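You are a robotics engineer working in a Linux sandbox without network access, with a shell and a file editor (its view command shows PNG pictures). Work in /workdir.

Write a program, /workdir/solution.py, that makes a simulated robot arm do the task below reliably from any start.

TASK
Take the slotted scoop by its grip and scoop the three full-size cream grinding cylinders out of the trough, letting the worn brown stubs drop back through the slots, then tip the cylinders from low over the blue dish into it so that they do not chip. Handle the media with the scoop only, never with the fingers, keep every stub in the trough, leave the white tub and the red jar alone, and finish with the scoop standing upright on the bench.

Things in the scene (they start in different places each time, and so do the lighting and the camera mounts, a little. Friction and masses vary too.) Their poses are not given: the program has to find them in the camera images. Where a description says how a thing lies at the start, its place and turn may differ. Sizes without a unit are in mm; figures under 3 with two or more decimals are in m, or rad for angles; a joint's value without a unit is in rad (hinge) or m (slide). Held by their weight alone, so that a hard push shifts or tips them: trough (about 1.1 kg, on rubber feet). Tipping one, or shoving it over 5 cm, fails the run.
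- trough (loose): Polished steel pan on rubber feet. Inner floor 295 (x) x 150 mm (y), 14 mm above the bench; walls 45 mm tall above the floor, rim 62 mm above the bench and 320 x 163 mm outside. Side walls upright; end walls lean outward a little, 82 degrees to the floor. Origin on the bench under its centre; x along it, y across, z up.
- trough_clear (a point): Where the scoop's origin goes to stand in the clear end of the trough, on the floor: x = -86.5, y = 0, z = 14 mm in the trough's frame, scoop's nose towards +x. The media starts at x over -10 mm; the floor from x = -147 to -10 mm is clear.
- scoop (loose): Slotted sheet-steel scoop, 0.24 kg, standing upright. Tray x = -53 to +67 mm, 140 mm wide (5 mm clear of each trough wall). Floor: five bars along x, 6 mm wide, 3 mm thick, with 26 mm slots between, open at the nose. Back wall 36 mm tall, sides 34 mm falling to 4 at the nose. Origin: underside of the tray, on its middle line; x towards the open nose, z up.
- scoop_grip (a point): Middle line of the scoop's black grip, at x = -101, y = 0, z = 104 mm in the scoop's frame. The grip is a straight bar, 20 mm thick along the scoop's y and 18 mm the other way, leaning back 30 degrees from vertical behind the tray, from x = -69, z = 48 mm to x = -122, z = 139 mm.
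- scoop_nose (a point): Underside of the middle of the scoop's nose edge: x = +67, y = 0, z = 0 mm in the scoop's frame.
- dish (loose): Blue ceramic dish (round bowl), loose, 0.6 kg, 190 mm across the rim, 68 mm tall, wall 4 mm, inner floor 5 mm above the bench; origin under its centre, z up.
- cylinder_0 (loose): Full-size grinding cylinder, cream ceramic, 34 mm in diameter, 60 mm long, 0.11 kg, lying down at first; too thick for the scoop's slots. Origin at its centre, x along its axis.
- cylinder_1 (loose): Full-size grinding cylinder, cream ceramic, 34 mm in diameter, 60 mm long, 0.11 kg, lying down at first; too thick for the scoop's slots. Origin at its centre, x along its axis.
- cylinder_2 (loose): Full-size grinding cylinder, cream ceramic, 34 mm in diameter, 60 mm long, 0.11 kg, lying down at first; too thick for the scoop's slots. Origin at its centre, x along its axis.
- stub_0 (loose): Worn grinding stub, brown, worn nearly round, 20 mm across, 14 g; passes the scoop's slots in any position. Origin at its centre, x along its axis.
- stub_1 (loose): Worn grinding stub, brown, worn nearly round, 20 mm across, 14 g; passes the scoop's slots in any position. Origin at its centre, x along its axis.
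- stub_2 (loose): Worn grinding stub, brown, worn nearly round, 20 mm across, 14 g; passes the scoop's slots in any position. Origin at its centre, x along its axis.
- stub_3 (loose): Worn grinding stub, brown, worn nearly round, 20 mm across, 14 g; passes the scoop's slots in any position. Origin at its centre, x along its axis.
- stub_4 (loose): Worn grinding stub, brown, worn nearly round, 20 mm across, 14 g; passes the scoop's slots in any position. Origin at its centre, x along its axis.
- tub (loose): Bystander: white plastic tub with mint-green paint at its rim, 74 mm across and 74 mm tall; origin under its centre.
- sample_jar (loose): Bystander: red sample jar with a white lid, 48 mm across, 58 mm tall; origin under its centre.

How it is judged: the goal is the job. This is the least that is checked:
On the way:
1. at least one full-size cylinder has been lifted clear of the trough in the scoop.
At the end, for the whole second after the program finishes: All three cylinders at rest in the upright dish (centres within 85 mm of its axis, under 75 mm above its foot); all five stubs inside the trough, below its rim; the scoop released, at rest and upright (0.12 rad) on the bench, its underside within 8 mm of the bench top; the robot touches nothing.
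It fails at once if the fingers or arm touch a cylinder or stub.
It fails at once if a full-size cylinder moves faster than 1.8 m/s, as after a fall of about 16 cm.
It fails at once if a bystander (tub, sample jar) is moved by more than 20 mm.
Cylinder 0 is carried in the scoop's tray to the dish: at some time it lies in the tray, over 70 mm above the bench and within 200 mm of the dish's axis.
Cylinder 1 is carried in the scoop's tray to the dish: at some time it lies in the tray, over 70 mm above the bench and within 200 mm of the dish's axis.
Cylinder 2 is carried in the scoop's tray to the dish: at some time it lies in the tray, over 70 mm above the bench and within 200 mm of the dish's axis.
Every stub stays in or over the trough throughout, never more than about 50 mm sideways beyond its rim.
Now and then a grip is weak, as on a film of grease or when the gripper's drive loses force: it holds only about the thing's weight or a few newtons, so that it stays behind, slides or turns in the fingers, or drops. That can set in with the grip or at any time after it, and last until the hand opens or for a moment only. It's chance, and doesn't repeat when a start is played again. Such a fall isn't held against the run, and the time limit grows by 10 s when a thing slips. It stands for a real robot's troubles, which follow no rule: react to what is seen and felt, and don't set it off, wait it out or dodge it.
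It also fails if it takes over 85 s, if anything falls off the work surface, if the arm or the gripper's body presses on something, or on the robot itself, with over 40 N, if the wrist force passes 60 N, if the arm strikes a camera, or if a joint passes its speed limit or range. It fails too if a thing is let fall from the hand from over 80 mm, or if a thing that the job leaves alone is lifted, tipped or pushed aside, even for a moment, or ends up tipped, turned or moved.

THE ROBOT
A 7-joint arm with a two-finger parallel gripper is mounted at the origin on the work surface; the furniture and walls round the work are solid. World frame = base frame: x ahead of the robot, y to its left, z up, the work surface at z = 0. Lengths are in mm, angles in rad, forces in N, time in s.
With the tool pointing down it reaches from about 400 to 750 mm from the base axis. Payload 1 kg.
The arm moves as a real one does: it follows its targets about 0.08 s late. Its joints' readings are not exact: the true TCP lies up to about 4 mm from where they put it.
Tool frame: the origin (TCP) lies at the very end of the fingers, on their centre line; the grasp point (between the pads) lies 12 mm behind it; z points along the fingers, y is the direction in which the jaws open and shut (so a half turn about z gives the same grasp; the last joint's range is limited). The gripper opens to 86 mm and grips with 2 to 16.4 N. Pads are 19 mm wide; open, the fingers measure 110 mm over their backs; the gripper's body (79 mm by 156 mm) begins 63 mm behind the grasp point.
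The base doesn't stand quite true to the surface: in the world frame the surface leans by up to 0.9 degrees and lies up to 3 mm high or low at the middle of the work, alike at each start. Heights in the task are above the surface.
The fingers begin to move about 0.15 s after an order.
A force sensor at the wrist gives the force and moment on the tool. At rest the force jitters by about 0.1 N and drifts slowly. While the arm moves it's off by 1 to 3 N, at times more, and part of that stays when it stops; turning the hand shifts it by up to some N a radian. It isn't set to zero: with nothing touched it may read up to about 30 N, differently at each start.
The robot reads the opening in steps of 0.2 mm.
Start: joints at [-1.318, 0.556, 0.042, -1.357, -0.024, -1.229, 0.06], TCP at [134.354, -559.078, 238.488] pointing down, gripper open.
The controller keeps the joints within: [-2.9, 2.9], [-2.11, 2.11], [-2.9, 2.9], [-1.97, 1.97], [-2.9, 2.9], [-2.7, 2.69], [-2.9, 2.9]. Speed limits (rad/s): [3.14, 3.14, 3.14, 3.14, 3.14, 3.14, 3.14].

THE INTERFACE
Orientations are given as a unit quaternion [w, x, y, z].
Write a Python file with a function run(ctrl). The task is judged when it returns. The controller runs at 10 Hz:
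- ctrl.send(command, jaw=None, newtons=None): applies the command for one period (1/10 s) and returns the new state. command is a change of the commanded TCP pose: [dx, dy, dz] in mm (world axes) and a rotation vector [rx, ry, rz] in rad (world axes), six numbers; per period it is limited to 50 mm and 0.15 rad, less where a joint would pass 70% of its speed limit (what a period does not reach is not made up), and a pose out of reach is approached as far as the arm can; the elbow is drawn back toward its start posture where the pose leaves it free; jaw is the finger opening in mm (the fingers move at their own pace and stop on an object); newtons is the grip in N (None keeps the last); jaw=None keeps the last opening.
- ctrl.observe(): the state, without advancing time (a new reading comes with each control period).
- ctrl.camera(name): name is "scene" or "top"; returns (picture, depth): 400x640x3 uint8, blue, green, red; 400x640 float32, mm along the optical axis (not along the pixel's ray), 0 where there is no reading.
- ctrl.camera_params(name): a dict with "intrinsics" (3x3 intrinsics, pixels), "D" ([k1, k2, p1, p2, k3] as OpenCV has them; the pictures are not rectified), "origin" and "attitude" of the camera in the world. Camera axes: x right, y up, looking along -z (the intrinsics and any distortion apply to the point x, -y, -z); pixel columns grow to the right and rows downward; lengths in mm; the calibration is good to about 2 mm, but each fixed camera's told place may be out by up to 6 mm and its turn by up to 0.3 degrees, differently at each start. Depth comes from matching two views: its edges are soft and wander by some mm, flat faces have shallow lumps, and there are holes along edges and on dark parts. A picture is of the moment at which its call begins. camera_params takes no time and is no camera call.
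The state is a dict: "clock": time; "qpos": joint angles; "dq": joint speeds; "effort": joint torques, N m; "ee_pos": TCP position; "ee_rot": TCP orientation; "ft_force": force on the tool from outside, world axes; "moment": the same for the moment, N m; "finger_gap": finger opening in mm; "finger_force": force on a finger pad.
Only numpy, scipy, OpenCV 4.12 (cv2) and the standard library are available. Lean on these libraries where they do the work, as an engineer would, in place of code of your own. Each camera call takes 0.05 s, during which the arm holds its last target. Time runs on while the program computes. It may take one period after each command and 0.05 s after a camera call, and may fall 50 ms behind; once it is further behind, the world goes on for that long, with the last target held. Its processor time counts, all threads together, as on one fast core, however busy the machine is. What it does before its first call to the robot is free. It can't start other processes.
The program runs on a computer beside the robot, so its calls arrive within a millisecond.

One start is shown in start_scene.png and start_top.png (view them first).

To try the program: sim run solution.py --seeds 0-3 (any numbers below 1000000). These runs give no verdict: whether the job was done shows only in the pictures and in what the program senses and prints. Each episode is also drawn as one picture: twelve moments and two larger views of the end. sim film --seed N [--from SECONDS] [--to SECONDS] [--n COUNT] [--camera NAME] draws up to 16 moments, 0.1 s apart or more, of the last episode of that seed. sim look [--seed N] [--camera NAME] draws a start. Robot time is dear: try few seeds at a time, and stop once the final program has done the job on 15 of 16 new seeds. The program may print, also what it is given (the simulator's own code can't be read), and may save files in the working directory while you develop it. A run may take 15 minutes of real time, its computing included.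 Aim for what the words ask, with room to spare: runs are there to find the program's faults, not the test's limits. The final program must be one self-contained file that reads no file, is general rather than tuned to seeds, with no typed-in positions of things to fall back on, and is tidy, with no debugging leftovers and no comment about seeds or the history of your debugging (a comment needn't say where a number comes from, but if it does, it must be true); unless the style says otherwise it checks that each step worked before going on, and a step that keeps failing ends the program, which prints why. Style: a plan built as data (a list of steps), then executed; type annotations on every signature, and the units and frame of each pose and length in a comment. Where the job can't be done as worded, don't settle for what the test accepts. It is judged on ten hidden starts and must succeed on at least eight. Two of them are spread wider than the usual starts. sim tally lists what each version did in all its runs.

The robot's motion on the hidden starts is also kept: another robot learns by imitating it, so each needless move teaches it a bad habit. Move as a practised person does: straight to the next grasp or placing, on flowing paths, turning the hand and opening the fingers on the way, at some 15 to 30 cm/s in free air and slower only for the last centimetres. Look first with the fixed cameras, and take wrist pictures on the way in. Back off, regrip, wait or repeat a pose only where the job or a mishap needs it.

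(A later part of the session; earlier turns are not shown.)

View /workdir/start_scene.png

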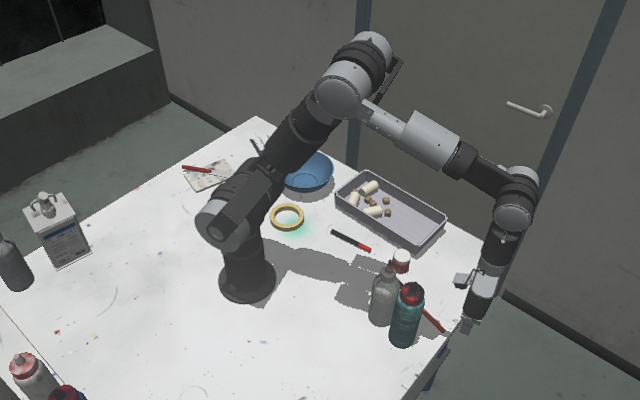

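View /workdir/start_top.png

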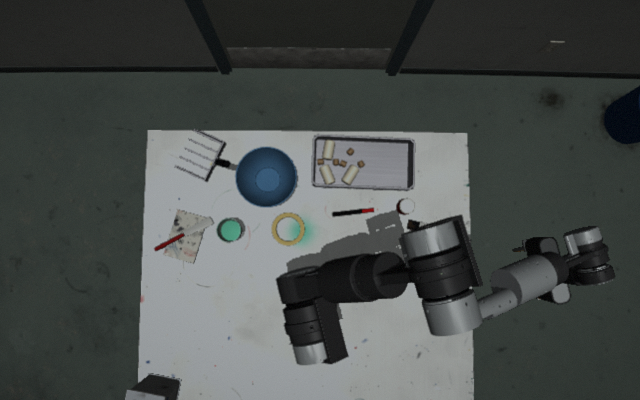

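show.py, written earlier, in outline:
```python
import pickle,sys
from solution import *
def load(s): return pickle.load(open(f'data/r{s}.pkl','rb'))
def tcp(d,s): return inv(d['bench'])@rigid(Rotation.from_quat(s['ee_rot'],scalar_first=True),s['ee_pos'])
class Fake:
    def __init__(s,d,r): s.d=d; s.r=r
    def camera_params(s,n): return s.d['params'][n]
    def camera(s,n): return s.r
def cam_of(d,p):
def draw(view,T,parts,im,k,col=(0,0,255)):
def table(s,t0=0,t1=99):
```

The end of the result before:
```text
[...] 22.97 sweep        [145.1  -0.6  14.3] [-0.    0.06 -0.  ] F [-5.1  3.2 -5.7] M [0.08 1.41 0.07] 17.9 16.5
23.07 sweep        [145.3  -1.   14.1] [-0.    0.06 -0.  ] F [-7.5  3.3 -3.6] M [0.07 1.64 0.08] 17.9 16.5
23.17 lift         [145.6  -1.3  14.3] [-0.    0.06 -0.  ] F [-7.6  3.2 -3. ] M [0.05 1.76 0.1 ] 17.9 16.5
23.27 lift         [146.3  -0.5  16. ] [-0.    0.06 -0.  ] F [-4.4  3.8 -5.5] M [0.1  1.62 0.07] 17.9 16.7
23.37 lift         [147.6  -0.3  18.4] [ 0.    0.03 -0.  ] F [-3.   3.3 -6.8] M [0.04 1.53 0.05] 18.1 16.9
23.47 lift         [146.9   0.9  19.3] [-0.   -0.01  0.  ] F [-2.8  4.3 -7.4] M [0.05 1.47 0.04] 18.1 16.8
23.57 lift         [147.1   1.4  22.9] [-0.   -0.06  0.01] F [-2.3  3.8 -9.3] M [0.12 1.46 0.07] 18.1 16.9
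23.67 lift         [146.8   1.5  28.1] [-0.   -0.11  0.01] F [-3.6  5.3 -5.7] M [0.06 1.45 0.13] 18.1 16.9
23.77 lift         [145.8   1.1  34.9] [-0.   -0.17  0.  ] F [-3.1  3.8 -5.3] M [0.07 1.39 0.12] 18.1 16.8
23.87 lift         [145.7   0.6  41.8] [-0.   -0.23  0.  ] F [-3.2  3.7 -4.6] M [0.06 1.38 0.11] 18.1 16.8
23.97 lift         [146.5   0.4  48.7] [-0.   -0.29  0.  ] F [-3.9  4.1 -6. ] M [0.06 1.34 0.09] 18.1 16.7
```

```bash
cd /workdir && python3 - <<'E'
import glob,pickle,numpy as np
for f in sorted(glob.glob('data/r*.pkl')):
    d=pickle.load(open(f,'rb'))
    if 'log' not in d: continue
    out=[(round(l[2]['clock'],1),l[0][-8:],round(l[2]['finger_gap'],1),round(l[2]['finger_force'],1)) for l in d['log'] if 2.5<l[2]['finger_force']<15]
    print(f,out)
E
python3 -c "
from show import *
table(3,24.2,27)"
```

```text
data/r0.pkl []
data/r10.pkl []
data/r10_0.pkl []
data/r11.pkl []
data/r11_0.pkl [(16.9, 'tip', 19.1, 14.8), (17.0, 'tip', 18.9, 14.6), (17.1, 'tip', 18.7, 14.6), (17.2, 'tip', 18.6, 14.8), (17.3, 'tip', 18.4, 14.8)]
data/r12.pkl []
data/r13.pkl []
data/r13_0.pkl []
data/r13_1.pkl [(19.5, 'tip', 20.3, 14.8), (19.6, 'tip', 20.1, 14.7), (19.7, 'tip', 20.0, 14.8)]
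data/r13_2.pkl []
data/r14.pkl []
data/r14_0.pkl []
data/r14_1.pkl []
data/r14_2.pkl []
data/r15.pkl []
data/r3.pkl [(10.7, 'enter', 18.1, 10.4), (10.8, 'enter', 18.1, 10.0), (10.9, 'enter', 17.9, 10.0), (24.7, 'enter', 18.2, 10.3), (24.8, 'enter', 18.2, 10.0), (24.9, 'enter', 17.9, 10.0), (25.0, 'enter', 17.9, 10.0), (25.1, 'enter', 17.9, 10.0)]
data/r3_0.pkl []
data/r4.pkl [(4.6, 'enter', 17.9, 10.7), (4.7, 'enter', 17.9, 10.1), (4.8, 'enter', 17.9, 10.1)]
data/r4_0.pkl []
data/r5.pkl []
data/r5_0.pkl []
data/r8.pkl []
data/r9.pkl []
24.20 p/close_jaws [368.3 -45.9  14. ] [-0.45 -0.    0.  ] F [ 0.2 -2.   0.4] M [ 0.02  0.29 -0.  ] 45.9 0.0
24.30 p/close_jaws [368.2 -46.   13.9] [-0.45 -0.    0.  ] F [ 0.2 -1.7  0.5] M [ 0.02  0.29 -0.  ] 42.0 0.0
24.40 p/close_jaws [368.5 -46.   14.2] [-0.45 -0.    0.  ] F [ 0.8 -1.7  1.3] M [ 0.    0.18 -0.  ] 26.3 0.2
24.50 p/close_jaws [369.  -46.4  14.7] [-0.45 -0.    0.  ] F [-0.1 -1.8  3.7] M [-0.1  -0.12 -0.02] 18.4 16.0
24.60 p/close_jaws [369.  -46.4  14.7] [-0.45 -0.    0.  ] F [ 0.6 -2.4  2.8] M [-0.14 -0.14 -0.02] 18.4 16.0
24.70 enter        [369.5 -46.5  14.8] [-0.45 -0.    0.  ] F [ 0.3 -3.1  2.3] M [-0.19 -0.14 -0.06] 18.2 10.3
24.80 enter        [369.  -46.2  14.7] [-0.45 -0.    0.  ] F [ 0.7 -2.7  2. ] M [-0.21 -0.14 -0.06] 18.2 10.0
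24.90 enter        [369.5 -41.9  17. ] [-0.45  0.    0.01] F [-0.2 -2.2 -1.2] M [ 0.04  0.43 -0.03] 17.9 10.0
25.00 enter        [368.  -40.5  27.8] [-0.45  0.    0.01] F [ 1.1 -1.4 -0.8] M [0.16 0.6  0.04] 17.9 10.0
25.10 enter        [367.  -44.   45.5] [-0.45  0.    0.  ] F [ 1.1 -2.7 -0.7] M [ 0.05  0.44 -0.  ] 17.9 10.0
25.20 enter        [367.1 -44.5  64.2] [-0.45 -0.    0.  ] F [ 1.5 -1.5  1.7] M [0.03 0.23 0.02] 6.5 0.0
```

```bash
cd /workdir && cat > t12.py <<'E'
from show import *
import time
def pairs(s):
    d=load(s); ps=[p for p in d['pics'] if 'recover' in p[0]]
    return d,[(ps[i],ps[i+1]) for i in range(0,len(ps)-1,2)]
if __name__=='__main__':
  tiles=[]
  for s in sys.argv[1:]:
    d,pp=pairs(s)
    for a,b in pp:
        cams=[cam_of(d,a),cam_of(d,b)]; last=a[4]['scoop']
        t=time.process_time(); S=find_fallen_scoop(cams,last); t=time.process_time()-t
        print(s,a[2]['clock'],t,S[:3,3],Rotation.from_matrix(S[:3,:3]).as_euler('ZYX'),[c.contrast(S[None],SCOOP_PARTS,.8) for c in cams],'last',last[:3,3])
        for c in cams:
            k=3; im=cv2.resize(c.bgr,None,fx=k,fy=k,interpolation=cv2.INTER_CUBIC); draw(c,S,SCOOP_PARTS,im,k)
            u=c.project(apply(last,[-30,0,50]))*k; tiles.append(cv2.getRectSubPix(im,(440,400),tuple(map(float,u))))
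  while len(tiles)%4: tiles.append(tiles[0]*0)
  cv2.imwrite('m.png',np.vstack([np.hstack(tiles[i:i+4]) for i in range(0,len(tiles),4)]))
E
python3 t12.py 3 4; python3 -c "
from show import *
table(4,4.2,5.4)"
```

View /workdir/m.png

```text
3 7.525 4.5755722709999995 [467.55  61.92   4.89] [1.21 0.01 0.05] [array([0.37]), array([0.52])] last [467.99  70.09   2.65]
3 22.0167 3.069293867 [487.16  52.62  14.  ] [1.14 0.   0.  ] [array([0.3]), array([0.43])] last [477.57  65.02  21.03]
4 12.3333 2.9070831740000003 [ 484.46 -334.57  -34.06] [1.23 0.05 0.08] [array([0.11]), array([0.26])] last [ 404.74 -336.42   10.86]
4 18.5083 2.3592427690000015 [ 401.97 -323.29   14.  ] [1.39 0.   0.  ] [array([0.43]), array([0.25])] last [ 484.46 -334.57  -34.06]
4.23 p/close_jaws [494.8 -33.   -1.3] [-0.22  0.    0.  ] F [-2.3  3.9 -2.9] M [0.03 0.39 0.07] 42.0 0.0
4.33 p/close_jaws [495.1 -32.1  -1.4] [-0.22  0.    0.  ] F [-2.1  3.9 -3.2] M [0.02 0.39 0.07] 26.3 0.0
4.43 p/close_jaws [496.4 -31.6  -0.6] [-0.22 -0.    0.  ] F [-1.8  4.6 -1.9] M [0.1  0.23 0.11] 17.9 16.2
4.53 p/close_jaws [496.  -32.1  -0.6] [-0.22  0.    0.  ] F [-1.3  4.7 -3.3] M [0.13 0.31 0.16] 17.9 16.2
4.63 enter        [495.6 -33.8  -0.2] [-0.22  0.    0.  ] F [-1.7  4.  -3.9] M [0.04 0.39 0.13] 17.9 10.7
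4.73 enter        [495.2 -33.7   0.4] [-0.22  0.    0.  ] F [-2.2  3.9 -4. ] M [0.01 0.44 0.13] 17.9 10.1
4.83 enter        [495.5 -31.9   3.8] [-0.22 -0.    0.01] F [-1.7  3.9 -4.1] M [0.07 0.67 0.11] 17.9 10.1
4.93 enter        [495.4 -33.1  15.2] [-0.22  0.    0.01] F [-1.9  5.1 -6.3] M [0.06 0.78 0.08] 17.9 16.4
5.03 enter        [496.  -34.8  32.1] [-0.22 -0.    0.  ] F [-1.5  4.6 -6.1] M [0.05 0.75 0.07] 17.9 16.4
5.13 enter        [496.7 -35.5  50.5] [-0.22 -0.   -0.  ] F [-0.3  4.  -5.5] M [0.07 0.76 0.08] 17.9 16.4
5.23 enter        [496.5 -35.1  68.9] [-0.22 -0.   -0.  ] F [-1.7  3.4 -6.6] M [0.07 0.69 0.08] 17.9 16.4
5.33 enter        [492.3 -34.2  84. ] [-0.21 -0.   -0.  ] F [-2.6  4.3 -4.9] M [0.06 0.72 0.08] 17.9 16.4
```

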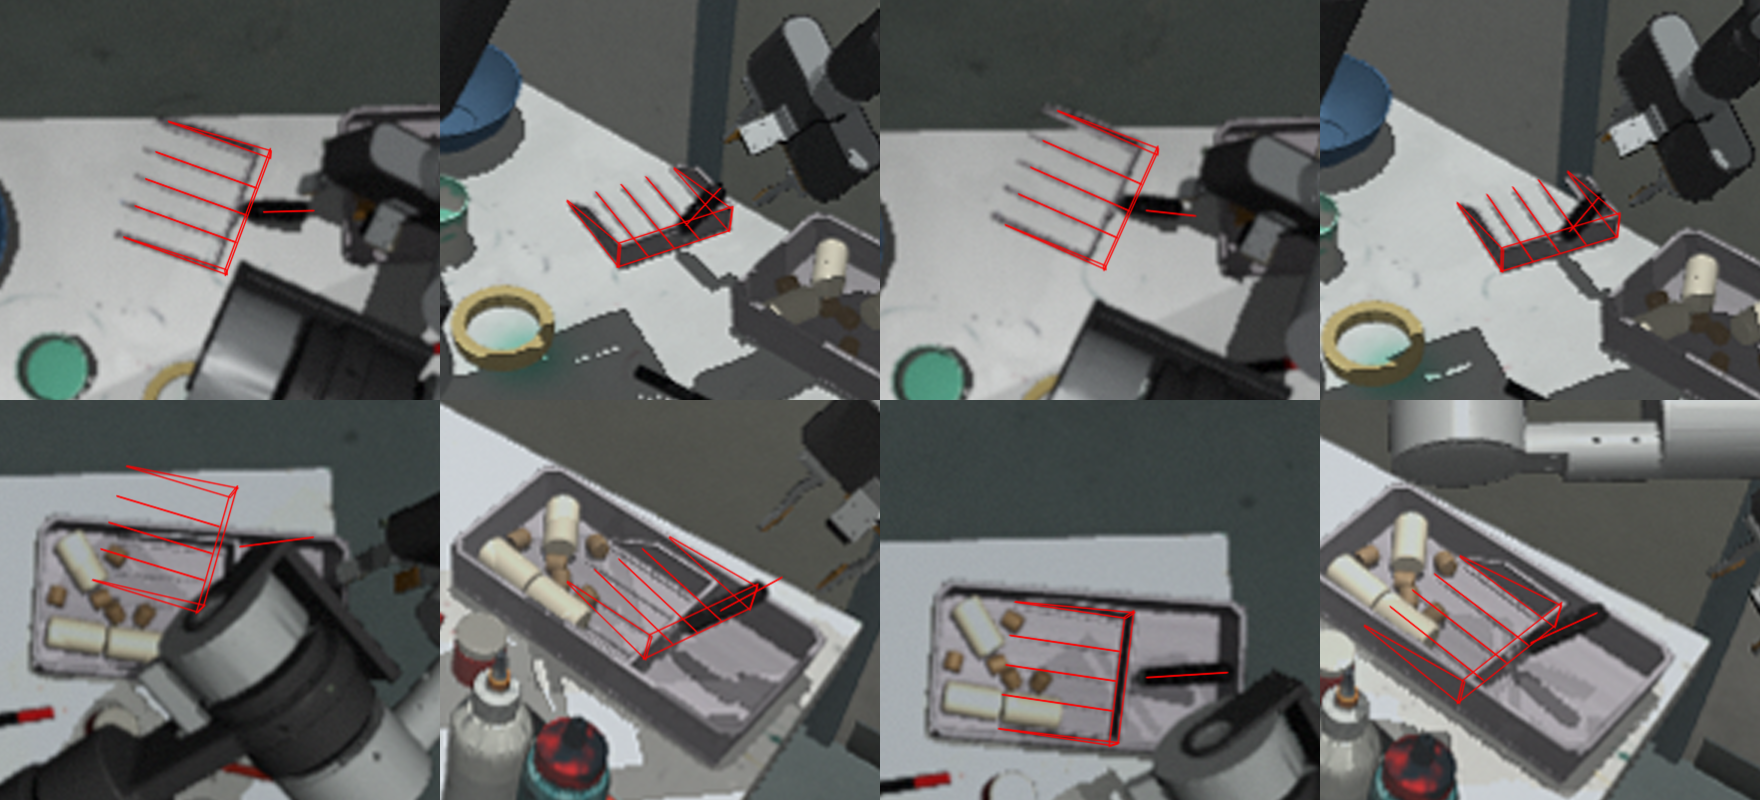

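```bash
cd /workdir && cat t4.py | head -30; cat > t13.py <<'E'
from show import *
import glob
class F2:
    def __init__(s,d): s.d=d
    def camera_params(s,n): return s.d['params'][n]
    def camera(s,n): return [p for p in s.d['pics'] if p[1]==n][0][3]
    def observe(s): return s.d['pics'][0][2]
for s in (0,3,4,5,8,9,10,11,12,13,14,15):
    d=load(s); j=Job(F2(d))
    t=find_trough(j.top,j.top.cloud()); t2,sc=fit_trough(j.side,t)
    S=find_scoop(j.top,j.top.cloud()); S2,sc2=fit_upright(j.side,S,SCOOP_PARTS,14,.08)
    dish=find_dish(j.top)
    try: dd=find_dish(j.side)-dish
    except Failed: dd=None
    print(s,'trough',t[:2,3],(t2-t)[:2,3],round(sc,2),'scoop',S[:2,3],(S2-S)[:2,3],round(heading(S2)-heading(S),3),round(sc2,2),'dish',dd, j.side.pose[:3,3], j.top.pose[:3,3])
E
python3 t13.py
```

```text
from show import *
import lib,glob
def starts():
    for s in range(8):
        d=lib.load(s); yield s,dict(params={'top':d['top_p'],'scene':d['scene_p']}),d['top'][0],d['scene'][0]
    for f in sorted(glob.glob('data/r*.pkl')):
        s=f[6:-4]
        if '_' in s or int(s)<8: continue
        d=load(s); yield int(s),d,d['pics'][0][3],d['pics'][1][3]
def cams(d,a,b):
    out=[]
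    for n,r in(('top',a),('scene',b)):
        c=Camera(Fake(d,r),n); c.pose=inv(bench_pose(bench_plane(c)))@c.pose; out.append(c)
    return out
if __name__=='__main__':
  rows=[]
  for s,d,a,b in starts():
    top,sc=cams(d,a,b); P=top.cloud()
    if s==14:
        z=cv2.applyColorMap(np.clip(np.nan_to_num(P[...,2])*3,0,255).astype(np.uint8),cv2.COLORMAP_TURBO); cv2.imwrite('m.png',cv2.resize(z[100:260,130:520],None,fx=3,fy=3,interpolation=cv2.INTER_NEAREST)); continue
    T=find_trough(top,P[::2,::2]); Q=apply(inv(T),P); m=(abs(Q[...,0])<135)&(abs(Q[...,1])<58)&(Q[...,2]<60)
    print(s,[int((m&(Q[...,2]>z)).sum()) for z in(30,33,36,39)],[int((m&(Q[...,0]<-10)&(Q[...,2]>z)).sum()) for z in(30,33,36,39)],end=' ')
    if 'pics' in d:
        p=d['pics'][-2]; c=cam_of(d,p); Q=apply(inv(p[4]['trough']),c.cloud()); m=(abs(Q[...,0])<135)&(abs(Q[...,1])<58)&(Q[...,2]<60)
        print('final',m.sum(),[int((m&(Q[...,2]>z)).sum()) for z in(30,33,36,39)],end='')
    print()
0 trough [ 453.51 -189.58] [-8.64 -0.94] 0.46 scoop [462.42 111.3 ] [-11.2    0.95] -0.044 0.38 dish [-11.53  -4.4    0.  ] [-519.9  -692.5  1119.36] [ 216.66   29.13 1396.53]
3 trough [ 476.97 -261.78] [-1.05 15.12] 0.51 scoop [467.7   61.14] [-1.83  5.69] -0.006 0.52 dish [-1.04  3.    0.  ] [-510.97 -689.57 1136.33] [ 218.24    5.55 1420.08]
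4 trough [ 401.9  -334.11] [1.28 1.33] 0.36 scoop [467.22  91.79] [-3.85  0.52] -0.015 0.44 dish [-7.26 -3.56  0.  ] [-507.15 -673.83 1144.75] [ 215.49   17.07 1392.43]
5 trough [ 456.76 -279.78] [1.3  1.24] 0.56 scoop [431.71 339.91] [-1.21  3.17] -0.021 0.11 dish None [-512.11 -669.77 1122.75] [ 192.15   17.3  1419.91]
8 trough [ 441.87 -307.28] [6.92 1.32] 0.48 scoop [472.53 338.42] [ 9.8  22.58] -0.018 0.08 dish [ 4.6  -1.88  0.  ] [-525.48 -680.01 1144.77] [ 191.54   23.07 1408.61]
9 trough [ 471.46 -187.43] [-13.57  -0.04] 0.48 scoop [472.34 373.7 ] [-22.51   7.  ] -0.053 0.13 dish None [-519.35 -659.36 1116.71] [ 192.75   10.86 1408.69]
10 trough [ 437.   -248.47] [1.84 1.57] 0.35 scoop [450.91 122.76] [ 3.15 -1.73] -0.004 0.37 dish None [-530.56 -671.87 1120.22] [ 206.35   19.25 1424.47]
11 trough [ 452.3 -139.2] [-3.12 -2.66] 0.39 scoop [425.76 372.23] [-2.47 -2.58] -0.027 0.21 dish None [-532.12 -674.99 1139.78] [ 191.09   13.93 1386.17]
12 trough [ 441.24 -211.56] [-3.15 -9.45] 0.51 scoop [473.67 114.28] [ -4.73 -12.01] -0.025 0.41 dish None [-498.56 -682.74 1134.13] [ 203.24   11.72 1418.35]
13 trough [ 465.74 -256.56] [-5.52 -0.59] 0.48 scoop [479.73 120.07] [-5.52 -2.27] -0.016 0.46 dish [-7.34 -5.17  0.  ] [-509.38 -677.95 1126.95] [ 222.61    4.29 1402.03]
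14 trough [ 457.63 -342.15] [-1.33  1.02] 0.32 scoop [459.21 358.4 ] [-7.7   5.51] -0.092 0.04 dish [-3.24 -3.5   0.  ] [-509.93 -678.3  1119.6 ] [ 194.77    9.75 1387.97]
15 trough [ 440.21 -267.38] [ 0.78 -5.16] 0.56 scoop [457.03 330.9 ] [22.22 -5.27] 0.145 0.05 dish None [-534.78 -679.84 1123.88] [ 195.04    3.05 1391.64]
```

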